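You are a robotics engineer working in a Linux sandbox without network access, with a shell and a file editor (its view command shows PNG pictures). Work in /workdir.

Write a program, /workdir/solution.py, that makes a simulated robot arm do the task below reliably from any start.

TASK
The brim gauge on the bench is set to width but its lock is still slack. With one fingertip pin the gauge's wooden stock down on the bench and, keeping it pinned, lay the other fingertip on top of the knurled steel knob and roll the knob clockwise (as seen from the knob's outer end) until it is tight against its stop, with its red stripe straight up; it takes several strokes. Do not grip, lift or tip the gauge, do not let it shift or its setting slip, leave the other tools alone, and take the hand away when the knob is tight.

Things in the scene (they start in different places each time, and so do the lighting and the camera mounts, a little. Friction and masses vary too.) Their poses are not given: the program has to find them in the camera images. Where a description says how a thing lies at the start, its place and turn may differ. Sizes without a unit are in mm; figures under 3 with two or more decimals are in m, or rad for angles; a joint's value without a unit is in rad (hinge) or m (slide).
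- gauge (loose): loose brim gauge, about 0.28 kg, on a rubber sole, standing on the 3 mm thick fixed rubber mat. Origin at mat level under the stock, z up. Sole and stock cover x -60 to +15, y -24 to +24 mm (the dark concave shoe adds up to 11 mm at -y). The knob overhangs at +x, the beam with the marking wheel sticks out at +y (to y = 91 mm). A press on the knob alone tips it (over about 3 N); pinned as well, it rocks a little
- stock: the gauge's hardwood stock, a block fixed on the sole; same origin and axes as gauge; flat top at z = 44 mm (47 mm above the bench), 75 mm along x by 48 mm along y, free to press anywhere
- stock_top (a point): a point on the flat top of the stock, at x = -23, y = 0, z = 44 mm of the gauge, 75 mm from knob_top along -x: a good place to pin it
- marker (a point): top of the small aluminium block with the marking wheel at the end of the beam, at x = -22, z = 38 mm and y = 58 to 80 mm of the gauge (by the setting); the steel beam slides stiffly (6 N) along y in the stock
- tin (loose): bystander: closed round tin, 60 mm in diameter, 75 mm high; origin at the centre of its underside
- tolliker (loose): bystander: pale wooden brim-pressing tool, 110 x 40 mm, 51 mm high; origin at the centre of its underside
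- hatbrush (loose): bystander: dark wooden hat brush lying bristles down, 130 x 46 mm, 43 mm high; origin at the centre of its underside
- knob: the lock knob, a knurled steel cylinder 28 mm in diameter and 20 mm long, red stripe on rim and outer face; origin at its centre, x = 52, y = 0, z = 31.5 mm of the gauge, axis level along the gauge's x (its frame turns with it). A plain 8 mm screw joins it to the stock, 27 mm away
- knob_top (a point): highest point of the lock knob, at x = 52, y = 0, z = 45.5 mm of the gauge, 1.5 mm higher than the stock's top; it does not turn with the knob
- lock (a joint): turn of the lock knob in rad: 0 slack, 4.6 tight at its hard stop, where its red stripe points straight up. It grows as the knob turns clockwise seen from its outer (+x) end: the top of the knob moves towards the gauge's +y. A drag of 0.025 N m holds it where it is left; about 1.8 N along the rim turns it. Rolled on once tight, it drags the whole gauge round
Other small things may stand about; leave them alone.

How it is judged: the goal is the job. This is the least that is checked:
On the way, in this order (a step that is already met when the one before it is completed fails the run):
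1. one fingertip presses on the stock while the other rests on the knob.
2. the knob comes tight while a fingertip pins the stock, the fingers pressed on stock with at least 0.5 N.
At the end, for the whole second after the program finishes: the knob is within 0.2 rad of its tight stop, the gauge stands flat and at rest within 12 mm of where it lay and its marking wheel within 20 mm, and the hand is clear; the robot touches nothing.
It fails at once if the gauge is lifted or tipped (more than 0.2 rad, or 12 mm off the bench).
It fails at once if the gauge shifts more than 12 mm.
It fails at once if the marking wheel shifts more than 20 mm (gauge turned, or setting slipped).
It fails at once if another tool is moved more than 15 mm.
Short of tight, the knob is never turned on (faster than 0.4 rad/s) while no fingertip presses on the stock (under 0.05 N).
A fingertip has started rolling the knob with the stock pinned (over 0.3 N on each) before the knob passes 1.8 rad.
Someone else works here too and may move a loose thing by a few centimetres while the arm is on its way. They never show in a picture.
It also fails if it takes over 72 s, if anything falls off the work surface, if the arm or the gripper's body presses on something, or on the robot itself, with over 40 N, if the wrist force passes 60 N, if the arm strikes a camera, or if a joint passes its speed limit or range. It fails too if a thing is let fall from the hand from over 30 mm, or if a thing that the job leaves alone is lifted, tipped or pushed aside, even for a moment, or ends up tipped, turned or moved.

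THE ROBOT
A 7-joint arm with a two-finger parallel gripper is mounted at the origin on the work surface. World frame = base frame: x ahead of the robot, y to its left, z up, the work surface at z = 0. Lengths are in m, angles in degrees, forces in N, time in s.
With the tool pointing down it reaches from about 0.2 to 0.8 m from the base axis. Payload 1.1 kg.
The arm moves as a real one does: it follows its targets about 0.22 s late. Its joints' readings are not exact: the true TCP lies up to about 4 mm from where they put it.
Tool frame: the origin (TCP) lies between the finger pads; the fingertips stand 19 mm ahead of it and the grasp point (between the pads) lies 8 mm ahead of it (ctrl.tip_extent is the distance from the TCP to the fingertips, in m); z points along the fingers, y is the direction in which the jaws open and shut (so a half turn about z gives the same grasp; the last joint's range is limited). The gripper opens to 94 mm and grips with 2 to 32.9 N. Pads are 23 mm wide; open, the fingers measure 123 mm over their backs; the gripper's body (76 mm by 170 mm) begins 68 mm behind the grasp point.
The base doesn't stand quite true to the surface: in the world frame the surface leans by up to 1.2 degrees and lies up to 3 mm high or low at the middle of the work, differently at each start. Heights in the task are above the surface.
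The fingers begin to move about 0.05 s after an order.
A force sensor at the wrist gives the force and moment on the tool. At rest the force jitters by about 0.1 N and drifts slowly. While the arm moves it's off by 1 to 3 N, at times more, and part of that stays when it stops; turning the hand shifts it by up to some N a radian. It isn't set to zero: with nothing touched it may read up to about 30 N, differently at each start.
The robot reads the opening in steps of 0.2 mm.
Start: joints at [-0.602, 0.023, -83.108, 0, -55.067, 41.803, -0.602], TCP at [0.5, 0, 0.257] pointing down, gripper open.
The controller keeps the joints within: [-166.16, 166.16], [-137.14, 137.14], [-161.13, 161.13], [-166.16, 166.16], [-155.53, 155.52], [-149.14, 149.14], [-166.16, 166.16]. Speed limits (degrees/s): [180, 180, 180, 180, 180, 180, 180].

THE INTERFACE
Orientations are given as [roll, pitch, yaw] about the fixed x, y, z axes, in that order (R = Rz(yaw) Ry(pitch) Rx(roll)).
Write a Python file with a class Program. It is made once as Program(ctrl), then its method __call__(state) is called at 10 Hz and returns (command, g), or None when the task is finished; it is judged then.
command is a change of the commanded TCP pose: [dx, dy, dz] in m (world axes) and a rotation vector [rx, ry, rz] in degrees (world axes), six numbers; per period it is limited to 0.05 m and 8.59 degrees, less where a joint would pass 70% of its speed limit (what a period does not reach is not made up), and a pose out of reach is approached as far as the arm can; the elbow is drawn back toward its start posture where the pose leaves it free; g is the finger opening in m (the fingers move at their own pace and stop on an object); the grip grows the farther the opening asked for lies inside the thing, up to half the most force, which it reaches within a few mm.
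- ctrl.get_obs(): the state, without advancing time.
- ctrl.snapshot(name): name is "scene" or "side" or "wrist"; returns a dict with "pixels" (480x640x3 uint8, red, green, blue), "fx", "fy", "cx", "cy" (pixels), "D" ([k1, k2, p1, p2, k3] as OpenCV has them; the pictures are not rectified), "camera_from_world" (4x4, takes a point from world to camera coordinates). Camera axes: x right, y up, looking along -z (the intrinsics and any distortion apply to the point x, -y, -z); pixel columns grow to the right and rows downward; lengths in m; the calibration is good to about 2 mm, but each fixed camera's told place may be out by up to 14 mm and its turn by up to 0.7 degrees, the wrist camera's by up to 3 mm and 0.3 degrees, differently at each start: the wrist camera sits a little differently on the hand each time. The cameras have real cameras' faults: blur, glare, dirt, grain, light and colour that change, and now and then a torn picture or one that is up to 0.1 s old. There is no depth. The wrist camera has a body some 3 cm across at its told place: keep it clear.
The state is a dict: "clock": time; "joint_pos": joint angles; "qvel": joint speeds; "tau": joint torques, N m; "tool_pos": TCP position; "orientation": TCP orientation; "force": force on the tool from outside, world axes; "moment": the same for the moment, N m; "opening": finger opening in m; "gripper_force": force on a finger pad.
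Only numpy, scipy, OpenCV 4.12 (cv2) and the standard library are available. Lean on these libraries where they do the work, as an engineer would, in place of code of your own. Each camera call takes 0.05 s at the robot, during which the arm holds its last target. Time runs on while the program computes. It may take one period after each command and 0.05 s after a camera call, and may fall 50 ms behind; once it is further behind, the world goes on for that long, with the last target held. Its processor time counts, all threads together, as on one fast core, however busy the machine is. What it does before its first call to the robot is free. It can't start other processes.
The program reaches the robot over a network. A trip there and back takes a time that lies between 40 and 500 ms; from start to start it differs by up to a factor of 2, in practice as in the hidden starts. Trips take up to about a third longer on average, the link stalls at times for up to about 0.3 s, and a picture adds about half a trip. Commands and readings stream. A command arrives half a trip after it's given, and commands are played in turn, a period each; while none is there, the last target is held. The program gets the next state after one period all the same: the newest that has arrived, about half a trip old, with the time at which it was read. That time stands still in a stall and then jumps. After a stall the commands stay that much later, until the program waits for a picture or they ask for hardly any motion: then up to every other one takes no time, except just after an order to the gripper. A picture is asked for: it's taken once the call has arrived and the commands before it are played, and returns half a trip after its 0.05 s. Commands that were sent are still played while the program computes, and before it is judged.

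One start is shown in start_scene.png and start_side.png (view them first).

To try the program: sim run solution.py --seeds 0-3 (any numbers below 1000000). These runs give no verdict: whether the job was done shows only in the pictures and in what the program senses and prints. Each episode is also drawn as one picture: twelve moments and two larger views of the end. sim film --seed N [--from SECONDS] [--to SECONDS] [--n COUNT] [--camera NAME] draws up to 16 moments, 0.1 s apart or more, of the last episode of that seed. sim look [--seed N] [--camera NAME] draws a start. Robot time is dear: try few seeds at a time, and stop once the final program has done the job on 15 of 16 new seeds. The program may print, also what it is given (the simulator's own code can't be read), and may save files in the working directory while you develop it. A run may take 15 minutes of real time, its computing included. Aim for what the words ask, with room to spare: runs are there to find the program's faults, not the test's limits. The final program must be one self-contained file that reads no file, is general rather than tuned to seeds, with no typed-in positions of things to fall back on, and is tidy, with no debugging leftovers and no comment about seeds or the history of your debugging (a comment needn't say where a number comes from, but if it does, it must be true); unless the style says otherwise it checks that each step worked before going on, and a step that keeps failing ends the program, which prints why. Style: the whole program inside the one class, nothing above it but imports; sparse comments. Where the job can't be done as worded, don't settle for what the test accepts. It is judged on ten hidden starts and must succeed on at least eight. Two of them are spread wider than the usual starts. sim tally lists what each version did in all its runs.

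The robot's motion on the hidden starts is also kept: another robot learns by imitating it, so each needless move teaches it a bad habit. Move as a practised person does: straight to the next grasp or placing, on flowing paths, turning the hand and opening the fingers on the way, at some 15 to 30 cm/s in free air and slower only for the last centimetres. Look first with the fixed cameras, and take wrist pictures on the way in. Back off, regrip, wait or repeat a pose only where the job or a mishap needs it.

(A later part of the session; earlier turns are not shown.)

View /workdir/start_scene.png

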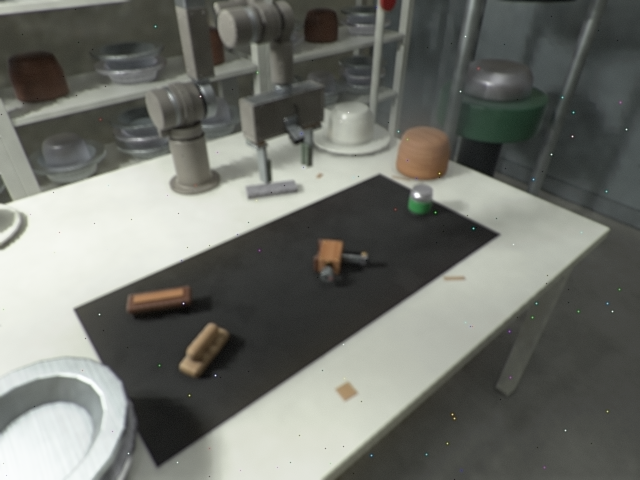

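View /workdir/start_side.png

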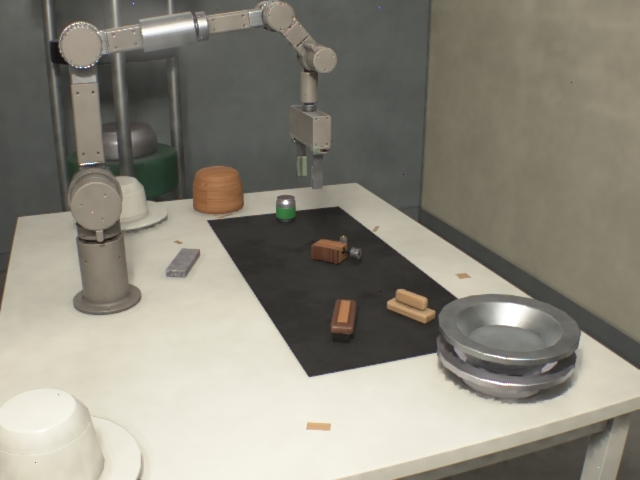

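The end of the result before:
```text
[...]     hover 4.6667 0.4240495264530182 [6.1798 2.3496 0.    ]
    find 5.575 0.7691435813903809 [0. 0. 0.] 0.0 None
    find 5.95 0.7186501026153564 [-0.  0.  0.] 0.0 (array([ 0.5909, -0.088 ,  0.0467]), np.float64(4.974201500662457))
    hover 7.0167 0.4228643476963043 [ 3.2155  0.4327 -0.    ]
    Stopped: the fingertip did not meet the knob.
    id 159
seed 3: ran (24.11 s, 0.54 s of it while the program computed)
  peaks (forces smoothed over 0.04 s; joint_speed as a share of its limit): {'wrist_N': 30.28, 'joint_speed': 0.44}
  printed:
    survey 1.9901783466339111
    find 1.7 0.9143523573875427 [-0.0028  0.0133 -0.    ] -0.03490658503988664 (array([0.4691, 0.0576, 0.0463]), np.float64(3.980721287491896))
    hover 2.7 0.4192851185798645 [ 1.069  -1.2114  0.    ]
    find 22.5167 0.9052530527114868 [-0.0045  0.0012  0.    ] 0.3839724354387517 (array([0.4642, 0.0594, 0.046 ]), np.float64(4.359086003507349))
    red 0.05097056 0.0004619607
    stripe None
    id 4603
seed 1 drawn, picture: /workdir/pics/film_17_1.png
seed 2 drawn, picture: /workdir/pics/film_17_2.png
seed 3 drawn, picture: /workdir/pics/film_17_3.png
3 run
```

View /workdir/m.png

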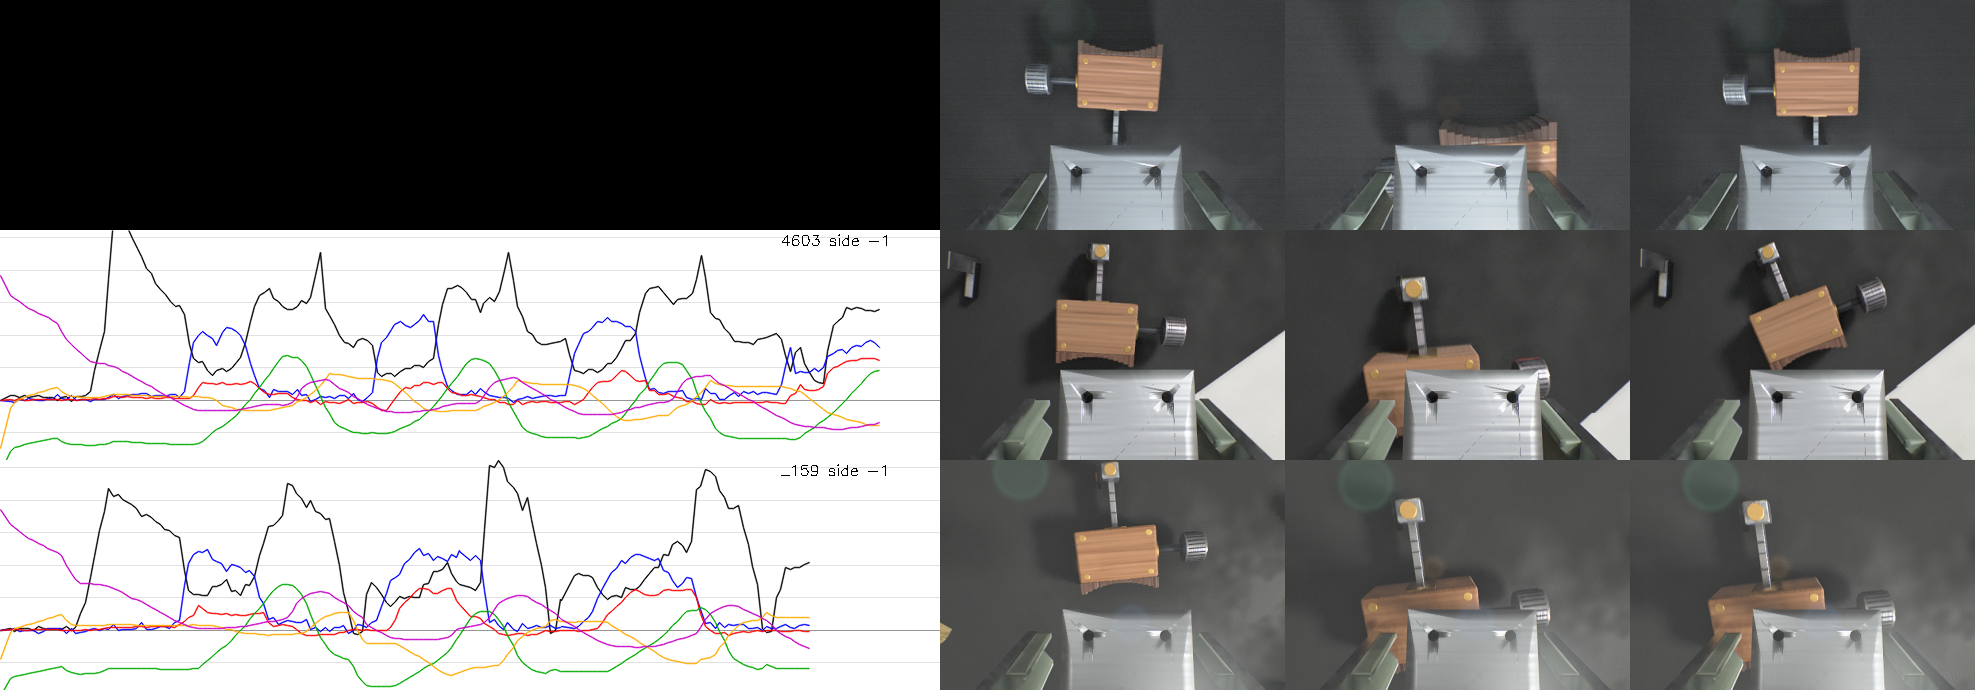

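```bash
cd /workdir; python3 show.py t 4603 | sed -n '20,200p'; python3 -c "
import pickle,glob,cv2,numpy as np
log,pics=pickle.load(open(glob.glob('data/r_*4603.pkl')[0],'rb'))
w=[p[1]['pixels'][...,::-1] for p in pics if p[0]=='wrist']
z=lambda im,x,y:cv2.resize(im[y:y+140,x:x+140],None,fx=4,fy=4,interpolation=cv2.INTER_CUBIC)
cv2.imwrite('m.png',np.hstack([z(w[0],360,100),z(w[1],380,180),z(w[2],360,50)]))"; sim film --seed 2 --camera wrist --from 9 --to 26 --n 16
```

View /workdir/m.png

```text
lower  4.72 pin  4.5 knob  0.1 rim  0.2 [ 1.1 -0.9] cmd [ 0.0 -0.0 -3.5] 5.6 -10.0 tip [-0.3  0.4 -0.5] k [-9.9  5.7] [  0.2  -6.0 -10.0]
lower  4.82 pin  7.7 knob  0.1 rim  0.1 [ 1.8 -1.7] cmd [ 0.1 -0.0 -3.6] 5.2 -10.0 tip [-0.4  0.5 -0.6] k [-9.8  5.7] [  0.2  -6.0 -10.0]
lower  4.92 pin 10.6 knob  0.0 rim  0.2 [ 2.5 -2.7] cmd [ 0.1 -0.1 -3.6] 4.8 -10.0 tip [-0.5  0.5 -0.6] k [-9.8  5.6] [  0.2  -6.0 -10.0]
lower  5.02 pin 18.5 knob  0.4 rim  0.2 [ 2.5 -5.3] cmd [ 0.2 -0.2 -3.5] 4.4 -10.0 tip [-0.7  0.7 -0.7] k [-9.6  5.3] [  0.3  -5.8 -10.0]
lower  5.12 pin 27.9 knob  0.8 rim  0.5 [ 2.2 -9.2] cmd [ 0.2 -0.4 -3.1] 4.0 -10.0 tip [-0.8  0.9 -0.8] k [-9.1  5.1] [ 0.3 -5.7 -9.7]
lower  5.22 pin 29.1 knob  0.2 rim  0.5 [ 3.1 -9.3] cmd [ 0.3 -0.6 -2.8] 3.6 -10.0 tip [-1.0  0.9 -0.8] k [-9.1  4.8] [ 0.2 -5.4 -9.7]
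lower  5.32 pin 28.3 knob  0.6 rim  0.3 [ 3.0 -8.8] cmd [ 0.4 -0.8 -2.4] 3.2 -10.0 tip [-0.9  0.9 -0.8] k [-9.1  4.4] [ 0.3 -5.0 -9.7]
lower  5.42 pin 26.8 knob  0.7 rim  0.5 [ 2.6 -8.6] cmd [ 0.5 -1.0 -2.1] 2.8 -10.0 tip [-0.8  0.8 -0.8] k [-9.2  4.0] [ 0.3 -4.6 -9.7]
lower  5.53 pin 24.9 knob  0.8 rim  0.4 [ 2.2 -7.9] cmd [ 0.5 -1.1 -1.8] 2.4 -10.0 tip [-0.7  0.8 -0.8] k [-9.3  3.6] [ 0.3 -4.2 -9.7]
lower  5.62 pin 23.3 knob  0.8 rim  0.3 [ 1.9 -7.3] cmd [ 0.6 -1.3 -1.6] 2.0 -10.0 tip [-0.6  0.7 -0.7] k [-9.3  3.2] [ 0.3 -3.8 -9.7]
lower  5.72 pin 22.0 knob  1.0 rim  0.4 [ 1.5 -7.1] cmd [ 0.6 -1.4 -1.4] 1.6 -10.0 tip [-0.6  0.7 -0.7] k [-9.4  2.8] [ 0.4 -3.4 -9.8]
lower  5.82 pin 20.3 knob  1.0 rim  0.3 [ 1.0 -6.1] cmd [ 0.7 -1.6 -1.2] 1.2 -10.0 tip [-0.5  0.6 -0.7] k [-9.5  2.4] [ 0.4 -3.0 -9.8]
lower  5.92 pin 19.4 knob  0.5 rim  0.5 [ 0.9 -6.1] cmd [ 0.7 -1.7 -1.0] 0.8 -10.0 tip [-0.4  0.6 -0.7] k [-9.5  2.0] [ 0.4 -2.6 -9.8]
lower  6.02 pin 17.9 knob  0.7 rim  0.3 [ 0.5 -5.5] cmd [ 0.7 -1.8 -0.9] 0.4 -10.0 tip [-0.4  0.6 -0.6] k [-9.6  1.6] [ 0.4 -2.2 -9.8]
lower  6.12 pin 16.9 knob  0.6 rim  0.3 [ 0.2 -4.9] cmd [ 0.7 -1.9 -0.7] -0.0 -10.0 tip [-0.4  0.5 -0.6] k [-9.6  1.2] [ 0.5 -1.7 -9.8]
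lower  6.22 pin 16.2 knob  0.5 rim  0.4 [ 0.0 -4.8] cmd [ 0.7 -2.0 -0.6] -0.4 -10.0 tip [-0.4  0.5 -0.6] k [-9.6  0.8] [ 0.5 -1.3 -9.8]
lower  6.33 pin 15.2 knob  0.8 rim  0.3 [-0.3 -4.4] cmd [ 0.7 -2.1 -0.6] -0.8 -10.0 tip [-0.4  0.5 -0.6] k [-9.7  0.4] [ 0.5 -0.9 -9.8]
lower  6.42 pin 14.3 knob  0.9 rim  0.2 [-0.5 -3.9] cmd [ 0.7 -2.2 -0.5] -1.2 -10.0 tip [-0.3  0.5 -0.6] k [-9.7 -0.1] [ 0.5 -0.5 -9.9]
lower  6.52 pin 14.5 knob  0.4 rim  0.3 [-0.3 -3.9] cmd [ 0.7 -2.2 -0.4] -1.6 -10.0 tip [-0.3  0.5 -0.6] k [-9.7 -0.4] [ 0.5 -0.1 -9.9]
lower  6.62 pin 13.2 knob  1.4 rim  0.3 [-0.9 -3.6] cmd [ 0.7 -2.3 -0.4] -2.0 -10.0 tip [-0.3  0.5 -0.5] k [-9.7 -0.8] [ 0.6  0.3 -9.9]
roll   6.72 pin  8.6 knob  5.8 rim  0.2 [-1.8 -3.2] cmd [ 0.6 -2.4 -0.4] -2.0 -8.8 tip [-0.3  0.4 -0.5] k [-9.8 -1.2] [ 0.6  0.7 -9.9]
roll   6.82 pin  6.3 knob  8.8 rim  0.7 [-1.7 -2.9] cmd [ 0.6 -2.4 -0.5] -1.8 -7.5 tip [-0.2  0.5 -0.4] k [-9.7 -1.4] [ 0.6  1.0 -9.9]
roll   6.92 pin  5.8 knob  9.9 rim  2.0 [-1.7 -3.1] cmd [ 0.6 -2.5 -0.6] -1.6 -6.3 tip [-0.0  0.5 -0.2] k [-9.6 -1.6] [ 0.6  1.4 -9.8]
roll   7.02 pin  5.9 knob 10.5 rim  2.8 [-1.6 -3.0] cmd [ 0.5 -2.5 -0.7] -1.4 -5.0 tip [ 0.0  0.4 -0.1] k [-9.2 -1.6] [ 0.6  1.5 -9.3]
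roll   7.12 pin  4.5 knob  9.8 rim  2.5 [-1.8 -2.5] cmd [ 0.5 -2.5 -0.9] -1.2 -3.8 tip [ 0.1  0.4 -0.1] k [-8.2 -1.7] [ 0.6  1.5 -8.3]
roll   7.22 pin  3.8 knob  9.5 rim  2.5 [-1.4 -1.3] cmd [ 0.4 -2.5 -1.0] -1.0 -2.5 tip [ 0.1  0.2 -0.0] k [-7.2 -1.6] [ 0.7  1.6 -7.2]
roll   7.32 pin  4.5 knob  8.4 rim  2.4 [-0.8 -1.5] cmd [ 0.4 -2.5 -1.1] -0.9 -1.3 tip [ 0.1 -0.1 -0.0] k [-6.5 -1.7] [ 0.7  1.6 -6.1]
roll   7.42 pin  4.9 knob 10.4 rim  2.7 [-1.4 -1.5] cmd [ 0.3 -2.4 -1.2] -0.7 -0.0 tip [ 0.1 -0.8 -0.1] k [-5.8 -1.7] [ 0.7  1.6 -4.9]
roll   7.52 pin  4.4 knob 11.1 rim  2.3 [-0.3 -0.1] cmd [ 0.3 -2.3 -1.4] -0.4 1.2 tip [ 0.0 -1.0 -0.1] k [-5.1 -1.7] [ 0.7  1.5 -4.0]
roll   7.62 pin  4.9 knob 11.1 rim  2.4 [0.4 0.2] cmd [ 0.3 -2.2 -1.5] -0.2 2.5 tip [-0.0 -1.1 -0.2] k [-4.3 -1.6] [ 0.6  1.4 -3.1]
roll   7.72 pin  5.8 knob 10.5 rim  2.5 [ 0.1 -0.8] cmd [ 0.3 -2.1 -1.6] 0.0 3.7 tip [-0.1 -1.4 -0.3] k [-3.4 -1.6] [ 0.5  1.2 -1.9]
roll   7.82 pin  6.6 knob  9.9 rim  2.4 [ 0.2 -0.7] cmd [ 0.3 -2.0 -1.7] 0.2 5.0 tip [-0.2 -1.5 -0.4] k [-2.4 -1.5] [ 0.5  1.1 -0.8]
roll   7.92 pin  8.9 knob  8.4 rim  2.6 [ 0.6 -1.7] cmd [ 0.3 -1.9 -1.7] 0.4 6.2 tip [-0.3 -1.6 -0.5] k [-1.1 -1.4] [0.5 0.8 0.5]
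roll   8.03 pin 12.2 knob  5.7 rim  2.9 [ 1.2 -2.3] cmd [ 0.3 -1.9 -1.7] 0.4 7.5 tip [-0.3 -1.6 -0.5] k [ 0.2 -1.2] [0.4 0.6 1.7]
roll   8.12 pin 14.3 knob  3.8 rim  2.5 [ 1.5 -2.2] cmd [ 0.4 -1.8 -1.6] 0.3 8.7 tip [-0.4 -1.6 -0.6] k [ 1.4 -1.0] [0.4 0.4 3.0]
roll   8.22 pin 16.1 knob  1.7 rim  1.8 [ 2.0 -2.7] cmd [ 0.4 -1.7 -1.5] 0.2 10.0 tip [-0.5 -1.6 -0.6] k [ 2.7 -0.9] [0.4 0.3 4.2]
roll   8.32 pin 16.6 knob  1.4 rim  1.1 [ 2.1 -2.0] cmd [ 0.5 -1.7 -1.4] 0.1 11.2 tip [-0.6 -1.6 -0.6] k [ 4.3 -0.8] [0.5 0.2 5.6]
roll   8.43 pin 17.2 knob  0.5 rim  0.9 [ 2.0 -2.0] cmd [ 0.5 -1.6 -1.3] -0.1 11.2 tip [-0.7 -1.5 -0.6] k [ 5.7 -0.7] [0.5 0.1 7.0]
back   8.52 pin 15.7 knob  1.7 rim  0.8 [ 0.3 -2.9] cmd [ 0.5 -1.6 -1.2] 0.5 10.0 tip [-0.7 -1.4 -0.6] k [ 7.0 -0.7] [0.5 0.1 8.2]
back   8.62 pin 15.1 knob  1.4 rim  1.1 [-0.7 -3.9] cmd [ 0.5 -1.6 -1.1] 2.1 10.0 tip [-0.7 -1.3 -0.6] k [ 8.5 -0.7] [0.6 0.2 9.5]
back   8.72 pin 14.4 knob  1.3 rim  1.1 [-2.1 -4.7] cmd [ 0.5 -1.6 -1.1] 3.7 9.4 tip [-0.6 -1.1 -0.6] k [ 9.6 -0.8] [ 0.6  0.2 10.4]
back   8.82 pin 13.9 knob  1.3 rim  0.9 [-1.7 -4.6] cmd [ 0.5 -1.6 -1.0] 4.4 7.7 tip [-0.6 -1.1 -0.5] k [ 9.8 -0.8] [ 0.6  0.2 10.5]
back   8.93 pin 13.9 knob  0.9 rim  0.3 [-2.7 -6.2] cmd [ 0.4 -1.7 -1.0] 4.4 5.0 tip [-0.5 -0.8 -0.5] k [ 9.4 -0.4] [ 0.3 -0.1  9.9]
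back   9.03 pin 14.4 knob  1.7 rim  0.1 [-3.4 -8.6] cmd [ 0.4 -1.9 -0.9] 4.4 1.7 tip [-0.6 -0.2 -0.4] k [9.3 0.6] [ 0.1 -0.9  9.2]
back   9.12 pin 15.3 knob  0.7 rim -0.1 [-2.9 -8.4] cmd [ 0.3 -2.0 -0.8] 4.4 -1.7 tip [-0.5 -0.0 -0.4] k [8.6 1.7] [ 0.0 -2.0  8.3]
back   9.22 pin 14.8 knob  0.8 rim -0.1 [-2.5 -7.8] cmd [ 0.3 -2.2 -0.7] 4.4 -5.0 tip [-0.3  0.4 -0.5] k [7.5 2.4] [ 0.1 -2.7  6.9]
back   9.32 pin 15.8 knob -0.3 rim -0.5 [-1.2 -6.0] cmd [ 0.2 -2.3 -0.6] 3.8 -7.7 tip [-0.1  0.9 -0.6] k [5.6 2.7] [ 0.2 -3.1  4.5]
back   9.42 pin 19.2 knob  0.1 rim -0.1 [-0.1 -6.3] cmd [ 0.2 -2.5 -0.5] 2.5 -9.4 tip [ 0.1  1.5 -0.7] k [3.2 2.8] [ 0.2 -3.4  1.7]
back   9.52 pin 22.7 knob  0.5 rim -0.7 [ 1.2 -5.0] cmd [ 0.2 -2.7 -0.2] 1.9 -10.0 tip [-0.0  2.3 -0.7] k [0.7 2.9] [ 0.3 -3.5 -1.5]
lower  9.62 pin 14.1 knob  0.4 rim -0.2 [-0.0 -4.7] cmd [ 0.2 -2.9 -0.2] 1.5 -10.0 tip [ 0.0  3.2 -0.6] k [-1.7  3.1] [ 0.3 -3.6 -4.7]
lower  9.72 pin 13.0 knob  0.6 rim -0.3 [-2.3 -5.5] cmd [ 0.2 -3.1 -0.1] 1.1 -10.0 tip [ 0.3  4.0 -0.5] k [-3.0  3.0] [ 0.6 -3.4 -6.8]
lower  9.82 pin 11.6 knob  0.3 rim -0.4 [-0.2 -1.7] cmd [ 0.1 -3.2 -0.1] 0.7 -10.0 tip [ 0.5  3.9 -0.6] k [-4.9  2.3] [ 0.8 -2.8 -8.6]
lower  9.93 pin  9.9 knob  0.7 rim -0.5 [0.5 1.6] cmd [ 0.1 -3.3 -0.1] 0.3 -10.0 tip [ 0.5  3.9 -0.5] k [-5.9  1.8] [ 1.1 -2.3 -9.4]
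lower 10.03 pin  8.9 knob  0.6 rim -0.3 [1.2 3.6] cmd [ 0.1 -3.4 -0.2] -0.1 -10.0 tip [ 0.4  3.7 -0.5] k [-6.4  1.4] [ 1.3 -1.9 -9.7]
lower 10.12 pin  8.7 knob  0.3 rim  0.0 [1.1 4.3] cmd [ 0.1 -3.5 -0.2] -0.5 -10.0 tip [ 0.4  3.5 -0.5] k [-6.6  1.1] [ 1.4 -1.5 -9.9]
lower 10.22 pin  8.1 knob  0.9 rim -0.6 [1.0 4.7] cmd [ 0.1 -3.5 -0.3] -0.9 -10.0 tip [ 0.4  3.4 -0.5] k [-7.1  0.6] [  1.4  -1.1 -10.1]
lower 10.32 pin  9.1 knob  0.0 rim -0.4 [1.6 4.8] cmd [ 0.1 -3.5 -0.3] -1.3 -10.0 tip [ 0.4  3.4 -0.5] k [-7.2  0.2] [  1.4  -0.7 -10.3]
lower 10.42 pin  9.4 knob -0.2 rim -0.3 [1.7 4.7] cmd [ 0.1 -3.5 -0.4] -1.7 -10.0 tip [ 0.4  3.4 -0.5] k [-7.3 -0.2] [  1.4  -0.3 -10.3]
lower 10.53 pin  9.1 knob  0.4 rim -0.3 [1.6 4.6] cmd [ 0.1 -3.6 -0.4] -2.1 -10.0 tip [ 0.4  3.4 -0.5] k [-7.3 -0.6] [  1.4   0.2 -10.3]
lower 10.62 pin  8.3 knob  1.1 rim -0.5 [1.5 4.7] cmd [ 0.1 -3.6 -0.4] -2.5 -10.0 tip [ 0.4  3.4 -0.5] k [-7.3 -1.0] [  1.4   0.6 -10.3]
roll  10.72 pin  4.2 knob  6.5 rim -1.2 [0.6 4.7] cmd [ 0.1 -3.6 -0.6] -2.5 -8.8 tip [ 0.4  3.2 -0.4] k [-7.3 -1.3] [  1.4   0.9 -10.2]
roll  10.82 pin  3.6 knob  8.9 rim -1.6 [0.9 4.3] cmd [ 0.1 -3.7 -0.7] -2.3 -7.5 tip [ 0.5  3.1 -0.2] k [-7.3 -1.5] [  1.4   1.2 -10.1]
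roll  10.92 pin  4.1 knob  9.6 rim -1.6 [1.6 4.1] cmd [ 0.0 -3.7 -0.9] -2.1 -6.3 tip [ 0.7  3.1 -0.1] k [-7.3 -1.7] [  1.4   1.6 -10.0]
roll  11.03 pin  4.1 knob 10.9 rim -0.5 [1.5 3.1] cmd [ 0.0 -3.8 -1.0] -1.9 -5.0 tip [0.7 2.9 0.1] k [-7.1 -1.8] [ 1.3  1.9 -9.7]
roll  11.08 pin  3.5 knob 11.6 rim  0.1 [1.2 2.6] cmd [ 0.0 -3.8 -1.2] -1.6 -3.8 tip [0.7 2.6 0.1] k [-6.9 -1.9] [ 1.3  1.9 -9.3]
roll  11.22 pin  4.4 knob 12.0 rim  1.3 [1.1 1.0] cmd [-0.0 -3.8 -1.3] -1.3 -2.5 tip [0.7 1.8 0.1] k [-6.3 -1.9] [ 1.2  1.9 -7.9]
roll  11.32 pin  4.9 knob 11.5 rim  1.9 [1.0 0.1] cmd [-0.0 -3.8 -1.4] -1.1 -1.3 tip [0.7 1.1 0.1] k [-5.8 -1.9] [ 1.2  1.9 -6.7]
roll  11.43 pin  4.9 knob 11.2 rim  1.8 [0.1 0.3] cmd [-0.1 -3.8 -1.5] -0.8 -0.0 tip [0.7 0.4 0.1] k [-5.3 -1.9] [ 1.2  1.9 -5.5]
roll  11.53 pin  5.3 knob 11.6 rim  2.3 [-0.2 -0.4] cmd [-0.1 -3.7 -1.6] -0.6 1.2 tip [ 0.6 -0.3  0.0] k [-4.8 -1.8] [ 1.1  1.8 -4.4]
roll  11.62 pin  5.3 knob 12.3 rim  2.2 [ 0.4 -0.2] cmd [-0.1 -3.7 -1.8] -0.3 2.5 tip [ 0.5 -0.8 -0.1] k [-4.2 -1.7] [ 1.0  1.6 -3.3]
roll  11.72 pin  5.1 knob 13.1 rim  2.6 [ 1.4 -0.4] cmd [-0.1 -3.6 -1.9] 0.0 3.7 tip [ 0.4 -1.3 -0.3] k [-3.5 -1.6] [ 0.8  1.4 -2.2]
roll  11.82 pin  6.0 knob 12.0 rim  2.7 [ 1.9 -0.2] cmd [-0.1 -3.5 -2.0] 0.3 5.0 tip [ 0.3 -1.6 -0.4] k [-2.6 -1.5] [ 0.7  1.1 -1.0]
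roll  11.92 pin  6.4 knob 12.1 rim  2.4 [ 1.1 -0.5] cmd [-0.1 -3.4 -2.1] 0.6 6.2 tip [ 0.1 -1.7 -0.5] k [-1.5 -1.4] [0.6 0.9 0.2]
roll  12.03 pin 11.7 knob  6.9 rim  2.6 [ 1.8 -1.6] cmd [-0.1 -3.3 -2.1] 0.7 7.5 tip [ 0.0 -1.7 -0.5] k [-0.2 -1.2] [0.6 0.7 1.5]
roll  12.12 pin 14.7 knob  4.4 rim  2.7 [ 1.9 -2.3] cmd [-0.1 -3.2 -2.0] 0.6 8.7 tip [-0.0 -1.8 -0.6] k [ 1.0 -1.1] [0.5 0.5 2.7]
roll  12.22 pin 17.1 knob  2.1 rim  1.8 [ 1.9 -2.9] cmd [-0.0 -3.1 -1.9] 0.5 10.0 tip [-0.2 -1.7 -0.6] k [ 2.4 -0.9] [0.5 0.2 4.0]
roll  12.32 pin 17.1 knob  1.5 rim  1.2 [ 1.4 -2.7] cmd [-0.0 -3.1 -1.7] 0.4 11.2 tip [-0.3 -1.7 -0.6] k [ 3.7 -0.7] [0.5 0.1 5.2]
roll  12.43 pin 17.5 knob  0.9 rim  0.9 [ 2.0 -2.2] cmd [ 0.0 -3.0 -1.6] 0.2 11.2 tip [-0.4 -1.6 -0.6] k [ 5.2 -0.6] [ 0.5 -0.1  6.6]
back  12.52 pin 17.3 knob  0.9 rim  0.7 [ 2.5 -1.1] cmd [ 0.1 -3.0 -1.5] 0.9 10.0 tip [-0.5 -1.6 -0.6] k [ 6.5 -0.5] [ 0.6 -0.1  7.8]
back  12.62 pin 16.6 knob  0.8 rim  0.7 [3.1 0.1] cmd [ 0.2 -2.9 -1.4] 2.5 10.0 tip [-0.7 -1.7 -0.6] k [ 7.9 -0.5] [ 0.7 -0.1  9.3]
back  12.72 pin 15.5 knob  1.4 rim  0.8 [ 0.3 -2.1] cmd [ 0.2 -2.8 -1.3] 4.1 9.4 tip [-0.6 -1.6 -0.6] k [ 8.9 -0.5] [ 0.7 -0.1 10.2]
back  12.82 pin 15.4 knob  0.8 rim  0.8 [ 1.0 -2.0] cmd [ 0.2 -2.8 -1.2] 4.7 7.7 tip [-0.7 -1.6 -0.6] k [ 9.0 -0.5] [ 0.7 -0.1 10.3]
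back  12.92 pin 13.4 knob  1.8 rim  0.6 [-2.7 -5.4] cmd [ 0.2 -2.8 -1.1] 4.7 5.0 tip [-0.6 -1.4 -0.5] k [ 8.8 -0.1] [ 0.4 -0.4  9.8]
back  12.99 pin 14.8 knob  1.3 rim  0.5 [-2.8 -7.2] cmd [ 0.1 -2.9 -1.1] 4.7 1.7 tip [-0.6 -1.0 -0.5] k [8.6 0.5] [ 0.2 -0.9  9.3]
back  13.12 pin 15.8 knob  0.6 rim  0.1 [-2.3 -8.0] cmd [ 0.1 -3.0 -1.0] 4.7 -1.7 tip [-0.7 -0.7 -0.4] k [8.0 1.9] [ 0.1 -2.3  8.4]
back  13.22 pin 15.1 knob  0.5 rim  0.1 [-1.7 -7.1] cmd [ 0.1 -3.1 -0.9] 4.7 -5.0 tip [-0.5 -0.3 -0.5] k [6.6 2.7] [ 0.2 -3.1  6.7]
back  13.32 pin 16.7 knob  0.4 rim -0.4 [-1.2 -6.2] cmd [ 0.0 -3.2 -0.8] 4.1 -7.7 tip [-0.3  0.1 -0.6] k [4.6 3.0] [ 0.2 -3.5  4.3]
back  13.43 pin 19.9 knob  0.3 rim -0.4 [ 0.2 -5.7] cmd [ 0.0 -3.3 -0.6] 2.8 -9.4 tip [-0.2  0.6 -0.7] k [2.1 3.2] [ 0.3 -3.7  1.4]
back  13.53 pin 22.6 knob  0.2 rim -0.7 [ 1.2 -5.2] cmd [ 0.1 -3.5 -0.4] 2.2 -10.0 tip [-0.3  1.3 -0.7] k [-0.5  3.3] [ 0.3 -3.9 -1.7]
lower 13.62 pin 18.4 knob -0.4 rim -0.7 [ 0.7 -5.1] cmd [ 0.1 -3.7 -0.2] 1.8 -10.0 tip [-0.2  2.1 -0.7] k [-2.5  3.4] [ 0.3 -3.9 -4.4]
lower 13.72 pin 14.3 knob  0.1 rim -0.1 [-1.7 -5.8] cmd [ 0.0 -3.9 -0.2] 1.4 -10.0 tip [ 0.1  3.1 -0.5] k [-4.0  3.3] [ 0.6 -3.7 -6.8]
lower 13.82 pin 12.8 knob  0.2 rim -0.7 [ 0.4 -1.8] cmd [ 0.0 -4.0 -0.1] 1.0 -10.0 tip [ 0.3  2.8 -0.6] k [-6.0  2.6] [ 0.8 -3.1 -8.5]
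lower 13.93 pin 10.5 knob  0.5 rim -0.3 [0.9 0.8] cmd [ 0.0 -4.1 -0.1] 0.6 -10.0 tip [ 0.3  2.8 -0.6] k [-6.9  2.2] [ 1.1 -2.6 -9.4]
lower 14.03 pin 10.1 knob  0.2 rim -0.2 [1.8 3.1] cmd [ 0.0 -4.1 -0.1] 0.2 -10.0 tip [ 0.2  2.6 -0.5] k [-7.4  1.8] [ 1.3 -2.2 -9.7]
lower 14.12 pin  8.9 knob  0.4 rim -0.3 [1.2 3.9] cmd [ 0.0 -4.1 -0.2] -0.2 -10.0 tip [ 0.2  2.5 -0.5] k [-7.6  1.4] [ 1.3 -1.9 -9.8]
lower 14.22 pin  8.6 knob  0.5 rim -0.2 [0.7 4.1] cmd [ 0.0 -4.1 -0.2] -0.6 -10.0 tip [ 0.2  2.4 -0.5] k [-8.0  1.0] [  1.3  -1.4 -10.1]
lower 14.32 pin  8.5 knob  0.6 rim -0.3 [0.9 4.2] cmd [ 0.0 -4.1 -0.3] -1.0 -10.0 tip [ 0.2  2.4 -0.5] k [-8.2  0.5] [  1.3  -1.0 -10.2]
lower 14.42 pin  8.7 knob  0.8 rim -0.3 [1.0 4.2] cmd [ 0.0 -4.1 -0.3] -1.4 -10.0 tip [ 0.2  2.3 -0.5] k [-8.3  0.1] [  1.3  -0.6 -10.3]
lower 14.52 pin  8.9 knob  0.6 rim -0.3 [1.1 4.2] cmd [ 0.0 -4.1 -0.4] -1.8 -10.0 tip [ 0.2  2.3 -0.5] k [-8.3 -0.3] [  1.3  -0.2 -10.3]
lower 14.62 pin  9.0 knob  0.7 rim -0.4 [1.2 4.3] cmd [ 0.0 -4.1 -0.4] -2.2 -10.0 tip [ 0.2  2.3 -0.5] k [-8.3 -0.7] [  1.3   0.2 -10.3]
lower 14.72 pin  9.4 knob  0.7 rim -0.2 [1.4 4.0] cmd [ 0.0 -4.1 -0.4] -2.6 -10.0 tip [ 0.2  2.3 -0.5] k [-8.2 -1.1] [  1.3   0.6 -10.2]
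roll  14.82 pin  7.0 knob  3.6 rim -0.3 [0.9 4.0] cmd [ 0.0 -4.1 -0.5] -2.6 -8.8 tip [ 0.2  2.3 -0.4] k [-8.2 -1.5] [  1.3   1.0 -10.2]
roll  14.93 pin  4.5 knob  7.2 rim -0.7 [0.7 3.7] cmd [ 0.0 -4.1 -0.7] -2.5 -7.5 tip [ 0.3  2.2 -0.4] k [-8.3 -1.8] [  1.3   1.4 -10.2]
roll  15.02 pin  4.4 knob  8.5 rim -0.3 [1.0 3.3] cmd [ 0.0 -4.1 -0.8] -2.4 -6.3 tip [ 0.3  2.0 -0.3] k [-8.4 -2.0] [  1.3   1.7 -10.1]
roll  15.12 pin  4.0 knob 10.2 rim  0.1 [0.7 2.5] cmd [-0.0 -4.1 -0.9] -2.2 -5.0 tip [ 0.4  1.7 -0.1] k [-8.3 -2.2] [ 1.2  2.0 -9.7]
roll  15.22 pin  4.7 knob 10.6 rim  1.1 [0.9 1.1] cmd [-0.0 -4.1 -1.1] -2.0 -3.8 tip [ 0.4  1.3 -0.1] k [-8.0 -2.2] [ 1.1  2.1 -8.9]
roll  15.32 pin  4.6 knob 11.2 rim  1.9 [0.7 0.1] cmd [-0.0 -4.1 -1.2] -1.7 -2.5 tip [ 0.4  0.7 -0.1] k [-7.5 -2.3] [ 1.0  2.1 -8.0]
roll  15.42 pin  4.3 knob 12.1 rim  2.6 [ 0.0 -0.8] cmd [-0.1 -4.1 -1.3] -1.4 -1.3 tip [ 0.4  0.1 -0.1] k [-6.9 -2.3] [ 1.0  2.1 -6.8]
roll  15.53 pin  4.7 knob 12.0 rim  2.8 [-0.1 -1.2] cmd [-0.1 -4.0 -1.4] -1.2 -0.0 tip [ 0.5 -0.6 -0.1] k [-6.3 -2.3] [ 1.0  2.1 -5.5]
roll  15.62 pin  5.5 knob 12.6 rim  2.8 [-0.9 -0.9] cmd [-0.1 -3.9 -1.5] -0.9 1.2 tip [ 0.5 -1.3 -0.1] k [-5.8 -2.3] [ 1.0  2.1 -4.3]
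roll  15.72 pin  5.5 knob 12.1 rim  3.0 [-0.2 -1.3] cmd [-0.2 -3.8 -1.7] -0.6 2.5 tip [ 0.4 -1.9 -0.2] k [-5.2 -2.2] [ 0.9  1.9 -3.2]
roll  15.82 pin  6.5 knob 12.1 rim  3.8 [ 0.9 -2.5] cmd [-0.2 -3.7 -1.7] -0.3 3.7 tip [ 0.4 -2.5 -0.4] k [-4.6 -2.1] [ 0.7  1.6 -2.1]
roll  15.92 pin  7.9 knob 11.8 rim  4.5 [ 2.5 -2.6] cmd [-0.2 -3.6 -1.8] -0.0 5.0 tip [ 0.3 -3.0 -0.5] k [-4.0 -1.9] [ 0.5  1.4 -1.0]
roll  16.02 pin  9.1 knob 11.3 rim  4.4 [ 2.9 -2.8] cmd [-0.1 -3.4 -1.8] 0.2 6.2 tip [ 0.2 -3.1 -0.5] k [-2.9 -1.7] [0.4 1.1 0.2]
roll  16.12 pin  9.2 knob 11.3 rim  3.8 [ 2.1 -3.7] cmd [-0.1 -3.3 -1.9] 0.5 7.5 tip [ 0.1 -3.1 -0.5] k [-1.4 -1.4] [0.3 0.9 1.6]
roll  16.23 pin 10.3 knob 10.5 rim  2.9 [ 1.4 -3.7] cmd [-0.1 -3.2 -1.9] 0.7 8.7 tip [-0.0 -3.0 -0.5] k [-0.1 -1.2] [0.3 0.7 2.9]
roll  16.32 pin 13.4 knob  6.9 rim  2.9 [ 1.6 -4.2] cmd [-0.1 -3.1 -1.9] 0.8 10.0 tip [-0.1 -3.0 -0.6] k [ 1.1 -1.1] [0.3 0.5 4.0]
roll  16.43 pin 16.3 knob  3.4 rim  3.0 [ 1.8 -4.6] cmd [-0.0 -3.0 -1.7] 0.7 11.2 tip [-0.3 -2.9 -0.6] k [ 2.6 -0.9] [0.2 0.3 5.3]
roll  16.52 pin 17.2 knob  1.6 rim  1.4 [ 1.2 -3.9] cmd [ 0.0 -3.0 -1.6] 0.6 11.2 tip [-0.4 -2.7 -0.6] k [ 4.1 -0.7] [0.3 0.1 6.6]
back  16.62 pin 17.3 knob  1.8 rim  1.4 [ 1.1 -4.2] cmd [ 0.0 -2.9 -1.5] 1.2 10.0 tip [-0.4 -2.5 -0.6] k [ 5.6 -0.6] [ 0.3 -0.1  7.9]
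back  16.72 pin 17.5 knob  1.2 rim  0.9 [ 1.5 -3.0] cmd [ 0.1 -2.8 -1.4] 2.8 10.0 tip [-0.5 -2.4 -0.6] k [ 6.9 -0.5] [ 0.3 -0.2  9.1]
back  16.82 pin 16.5 knob  1.1 rim  0.8 [ 1.6 -2.6] cmd [ 0.1 -2.8 -1.3] 4.4 9.4 tip [-0.6 -2.4 -0.6] k [ 8.0 -0.4] [ 0.4 -0.2 10.0]
back  16.92 pin 15.6 knob  1.3 rim  1.0 [ 0.1 -3.9] cmd [ 0.1 -2.7 -1.2] 5.1 7.7 tip [-0.6 -2.3 -0.6] k [ 8.2 -0.3] [ 0.4 -0.3 10.1]
back  17.02 pin 14.7 knob  1.3 rim  0.6 [-3.3 -6.5] cmd [ 0.1 -2.8 -1.1] 5.1 5.0 tip [-0.6 -1.7 -0.5] k [8.3 0.2] [ 0.1 -0.7  9.6]
back  17.12 pin 15.5 knob  1.2 rim  0.5 [-2.8 -7.9] cmd [ 0.0 -2.8 -1.0] 5.1 1.7 tip [-0.7 -1.2 -0.4] k [8.3 1.3] [ 0.1 -1.6  9.1]
back  17.23 pin 15.6 knob  1.4 rim  0.2 [-2.5 -8.0] cmd [-0.0 -3.0 -0.9] 5.1 -1.7 tip [-0.7 -0.8 -0.3] k [7.8 2.5] [ 0.1 -2.7  8.3]
back  17.32 pin 15.5 knob  0.4 rim -0.2 [-1.6 -7.0] cmd [-0.0 -3.1 -0.8] 5.1 -5.0 tip [-0.6 -0.7 -0.4] k [6.4 3.1] [ 0.1 -3.4  6.9]
back  17.43 pin 16.4 knob  0.1 rim -0.2 [-0.9 -6.4] cmd [-0.1 -3.2 -0.7] 4.4 -7.7 tip [-0.2 -0.0 -0.5] k [4.4 3.5] [ 0.2 -3.9  4.3]
back  17.52 pin 18.6 knob  0.2 rim -0.5 [ 0.1 -5.7] cmd [-0.1 -3.3 -0.6] 3.2 -9.4 tip [-0.1  0.5 -0.6] k [1.9 3.6] [ 0.2 -4.1  1.4]
back  17.62 pin 22.2 knob  0.0 rim -0.7 [ 1.2 -5.6] cmd [-0.0 -3.4 -0.3] 2.6 -10.0 tip [-0.2  1.1 -0.7] k [-0.7  3.7] [ 0.2 -4.3 -1.7]
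lower 17.72 pin 18.8 knob  1.7 rim -0.7 [ 0.1 -5.3] cmd [-0.0 -3.6 -0.2] 2.2 -10.0 tip [-0.2  2.0 -0.7] k [-2.6  3.8] [ 0.3 -4.3 -4.4]
lower 17.82 pin 13.5 knob  1.0 rim  0.1 [-1.8 -6.0] cmd [-0.1 -3.8 -0.1] 1.8 -10.0 tip [ 0.2  3.0 -0.5] k [-4.2  3.7] [ 0.6 -4.1 -6.9]
lower 17.93 pin 12.5 knob  0.9 rim -0.3 [ 0.4 -2.9] cmd [-0.1 -4.0 -0.1] 1.4 -10.0 tip [ 0.3  2.6 -0.6] k [-6.2  3.1] [ 0.7 -3.6 -8.5]
lower 18.02 pin 12.4 knob  0.0 rim -0.5 [ 2.0 -0.2] cmd [-0.1 -4.1 -0.1] 1.0 -10.0 tip [ 0.4  2.4 -0.6] k [-7.2  2.6] [ 0.9 -3.1 -9.3]
lower 18.12 pin 11.0 knob  0.1 rim -0.4 [2.6 2.5] cmd [-0.1 -4.1 -0.1] 0.6 -10.0 tip [ 0.3  2.2 -0.6] k [-7.7  2.2] [ 1.2 -2.7 -9.6]
lower 18.22 pin 10.2 knob  0.6 rim -0.6 [2.0 3.4] cmd [-0.1 -4.1 -0.1] 0.2 -10.0 tip [ 0.3  2.2 -0.6] k [-7.9  1.8] [ 1.3 -2.3 -9.8]
lower 18.32 pin  9.1 knob  1.2 rim -0.4 [1.2 3.8] cmd [-0.1 -4.1 -0.1] -0.2 -10.0 tip [ 0.3  2.1 -0.5] k [-8.3  1.4] [  1.2  -1.8 -10.1]
lower 18.42 pin  9.1 knob  0.6 rim -0.4 [1.4 3.7] cmd [-0.1 -4.1 -0.2] -0.6 -10.0 tip [ 0.3  2.0 -0.5] k [-8.5  1.0] [  1.2  -1.4 -10.2]
lower 18.52 pin  8.8 knob  1.3 rim -0.4 [1.0 3.7] cmd [-0.1 -4.1 -0.2] -1.0 -10.0 tip [ 0.3  2.0 -0.5] k [-8.5  0.5] [  1.2  -1.0 -10.2]
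lower 18.62 pin  8.8 knob  1.1 rim -0.3 [1.2 3.8] cmd [-0.1 -4.1 -0.2] -1.4 -10.0 tip [ 0.3  2.0 -0.5] k [-8.6  0.1] [  1.2  -0.6 -10.2]
lower 18.73 pin  8.6 knob  1.3 rim -0.3 [1.1 3.7] cmd [-0.1 -4.1 -0.3] -1.8 -10.0 tip [ 0.3  2.0 -0.5] k [-8.6 -0.3] [  1.2  -0.2 -10.2]
lower 18.82 pin  9.3 knob  0.9 rim -0.4 [1.5 3.7] cmd [-0.1 -4.1 -0.3] -2.2 -10.0 tip [ 0.3  2.0 -0.5] k [-8.6 -0.7] [  1.2   0.2 -10.2]
lower 18.92 pin  9.5 knob  1.2 rim -0.4 [1.5 3.7] cmd [-0.1 -4.1 -0.4] -2.6 -10.0 tip [ 0.3  2.0 -0.5] k [-8.5 -1.1] [  1.2   0.6 -10.2]
lower 19.02 pin  9.6 knob  1.1 rim -0.3 [1.6 3.4] cmd [-0.1 -4.1 -0.4] -3.0 -10.0 tip [ 0.3  2.0 -0.5] k [-8.5 -1.5] [  1.2   1.0 -10.2]
lower 19.12 pin  9.9 knob  1.0 rim -0.3 [1.8 3.4] cmd [-0.1 -4.1 -0.4] -3.4 -10.0 tip [ 0.3  2.0 -0.5] k [-8.5 -1.9] [  1.2   1.4 -10.2]
lower 19.22 pin 10.2 knob  0.9 rim -0.4 [1.9 3.4] cmd [-0.0 -4.1 -0.4] -3.8 -10.0 tip [ 0.3  2.0 -0.5] k [-8.5 -2.3] [  1.2   1.8 -10.2]
roll  19.32 pin  9.2 knob  2.4 rim -0.6 [1.8 3.5] cmd [-0.0 -4.1 -0.5] -3.9 -8.8 tip [ 0.3  2.0 -0.4] k [-8.5 -2.7] [  1.2   2.2 -10.2]
roll  19.42 pin  6.9 knob  5.1 rim -0.6 [1.4 3.5] cmd [-0.0 -4.1 -0.5] -3.9 -7.5 tip [ 0.3  2.0 -0.4] k [-8.5 -3.1] [  1.2   2.6 -10.2]
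roll  19.52 pin  4.4 knob  8.1 rim  0.7 [0.7 3.1] cmd [-0.0 -4.1 -0.7] -3.8 -6.3 tip [ 0.4  1.8 -0.4] k [-8.7 -3.4] [  1.2   3.0 -10.2]
roll  19.62 pin  7.3 knob  4.0 rim  1.1 [1.0 2.5] cmd [-0.0 -4.0 -0.7] -3.8 -5.0 tip [ 0.3  1.4 -0.4] k [-8.8 -3.8] [ 1.1  3.3 -9.9]
roll  19.73 pin  8.0 knob  4.4 rim  2.3 [1.0 1.5] cmd [-0.0 -4.0 -0.8] -3.9 -3.8 tip [ 0.3  1.2 -0.4] k [-8.1 -4.0] [ 1.0  3.5 -9.1]
roll  19.82 pin  5.6 knob  4.3 rim  1.6 [0.1 1.6] cmd [-0.1 -4.0 -0.9] -3.9 -2.5 tip [ 0.2  0.8 -0.4] k [-7.5 -4.1] [ 1.0  3.5 -8.0]
roll  19.93 pin  4.3 knob  4.2 rim  1.5 [-0.5  0.5] cmd [-0.1 -3.9 -1.1] -3.9 -1.3 tip [ 0.1  0.3 -0.4] k [-6.7 -4.1] [ 1.0  3.6 -6.7]
roll  20.02 pin  3.0 knob  4.8 rim  1.5 [-1.1 -0.5] cmd [-0.1 -3.9 -1.2] -3.9 -0.0 tip [ 0.2 -0.3 -0.4] k [-5.9 -4.2] [ 0.9  3.7 -5.4]
roll  20.12 pin  2.8 knob  4.5 rim  1.7 [-1.2 -1.0] cmd [-0.2 -3.8 -1.4] -4.0 1.2 tip [ 0.3 -0.9 -0.3] k [-5.2 -4.2] [ 0.9  3.7 -4.2]
roll  20.22 pin  2.5 knob  5.0 rim  2.0 [-1.3 -2.0] cmd [-0.2 -3.8 -1.5] -4.0 2.5 tip [ 0.4 -1.4 -0.3] k [-4.5 -4.2] [ 0.9  3.8 -3.0]
roll  20.32 pin  7.5 knob  6.7 rim  4.2 [-0.4 -3.4] cmd [-0.3 -3.7 -1.6] -3.9 3.7 tip [ 0.4 -1.9 -0.4] k [-3.8 -4.4] [ 0.8  3.8 -1.9]
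roll  20.43 pin 11.5 knob  7.1 rim  4.9 [ 0.2 -3.8] cmd [-0.3 -3.6 -1.6] -3.8 5.0 tip [ 0.4 -2.2 -0.5] k [-2.8 -4.5] [ 0.8  3.9 -0.6]
roll  20.52 pin 12.0 knob  7.7 rim  5.2 [ 0.3 -4.5] cmd [-0.3 -3.5 -1.6] -3.7 6.2 tip [ 0.5 -2.4 -0.5] k [-1.9 -4.5] [0.7 3.9 0.5]
roll  20.62 pin 12.6 knob  7.7 rim  5.6 [ 0.4 -5.3] cmd [-0.4 -3.4 -1.6] -3.6 7.5 tip [ 0.5 -2.7 -0.5] k [-0.8 -4.5] [0.6 3.8 1.9]
roll  20.72 pin 14.3 knob  7.1 rim  6.0 [ 1.2 -6.2] cmd [-0.4 -3.3 -1.5] -3.5 8.7 tip [ 0.6 -3.0 -0.5] k [ 0.2 -4.4] [0.6 3.8 3.1]
roll  20.82 pin 13.9 knob  8.0 rim  6.1 [ 1.0 -6.4] cmd [-0.4 -3.2 -1.4] -3.4 10.0 tip [ 0.6 -3.2 -0.5] k [ 1.4 -4.3] [0.5 3.7 4.4]
roll  20.92 pin 14.2 knob  8.3 rim  6.1 [ 1.1 -6.4] cmd [-0.4 -3.1 -1.4] -3.3 11.2 tip [ 0.6 -3.3 -0.5] k [ 2.4 -4.2] [0.4 3.5 5.6]
roll  21.02 pin 14.0 knob  8.2 rim  6.4 [ 1.4 -7.0] cmd [-0.4 -3.0 -1.3] -3.1 11.2 tip [ 0.7 -3.5 -0.5] k [ 3.6 -4.1] [0.4 3.4 6.9]
away  21.12 pin 13.7 knob  8.9 rim  6.3 [ 1.6 -6.8] cmd [-0.4 -2.9 -1.2] -2.0 11.2 tip [ 0.7 -3.7 -0.5] k [ 4.7 -4.0] [0.3 3.3 8.1]
away  21.23 pin 13.7 knob  9.1 rim  6.4 [ 2.1 -6.8] cmd [-0.4 -2.7 -1.2] -0.9 11.2 tip [ 0.8 -3.9 -0.5] k [ 5.7 -3.8] [0.2 3.2 9.3]
away  21.32 pin 13.7 knob  8.8 rim  6.4 [ 3.0 -6.2] cmd [-0.4 -2.6 -1.1] 0.2 11.2 tip [ 0.8 -4.0 -0.5] k [ 6.3 -3.7] [ 0.1  3.1 10.0]
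away  21.42 pin 14.0 knob  8.1 rim  6.0 [ 3.1 -6.2] cmd [-0.4 -2.5 -1.1] 1.3 11.2 tip [ 0.7 -3.9 -0.5] k [ 6.6 -3.5] [-0.1  2.9 10.2]
picture: /workdir/pics/part_1_2.png
```

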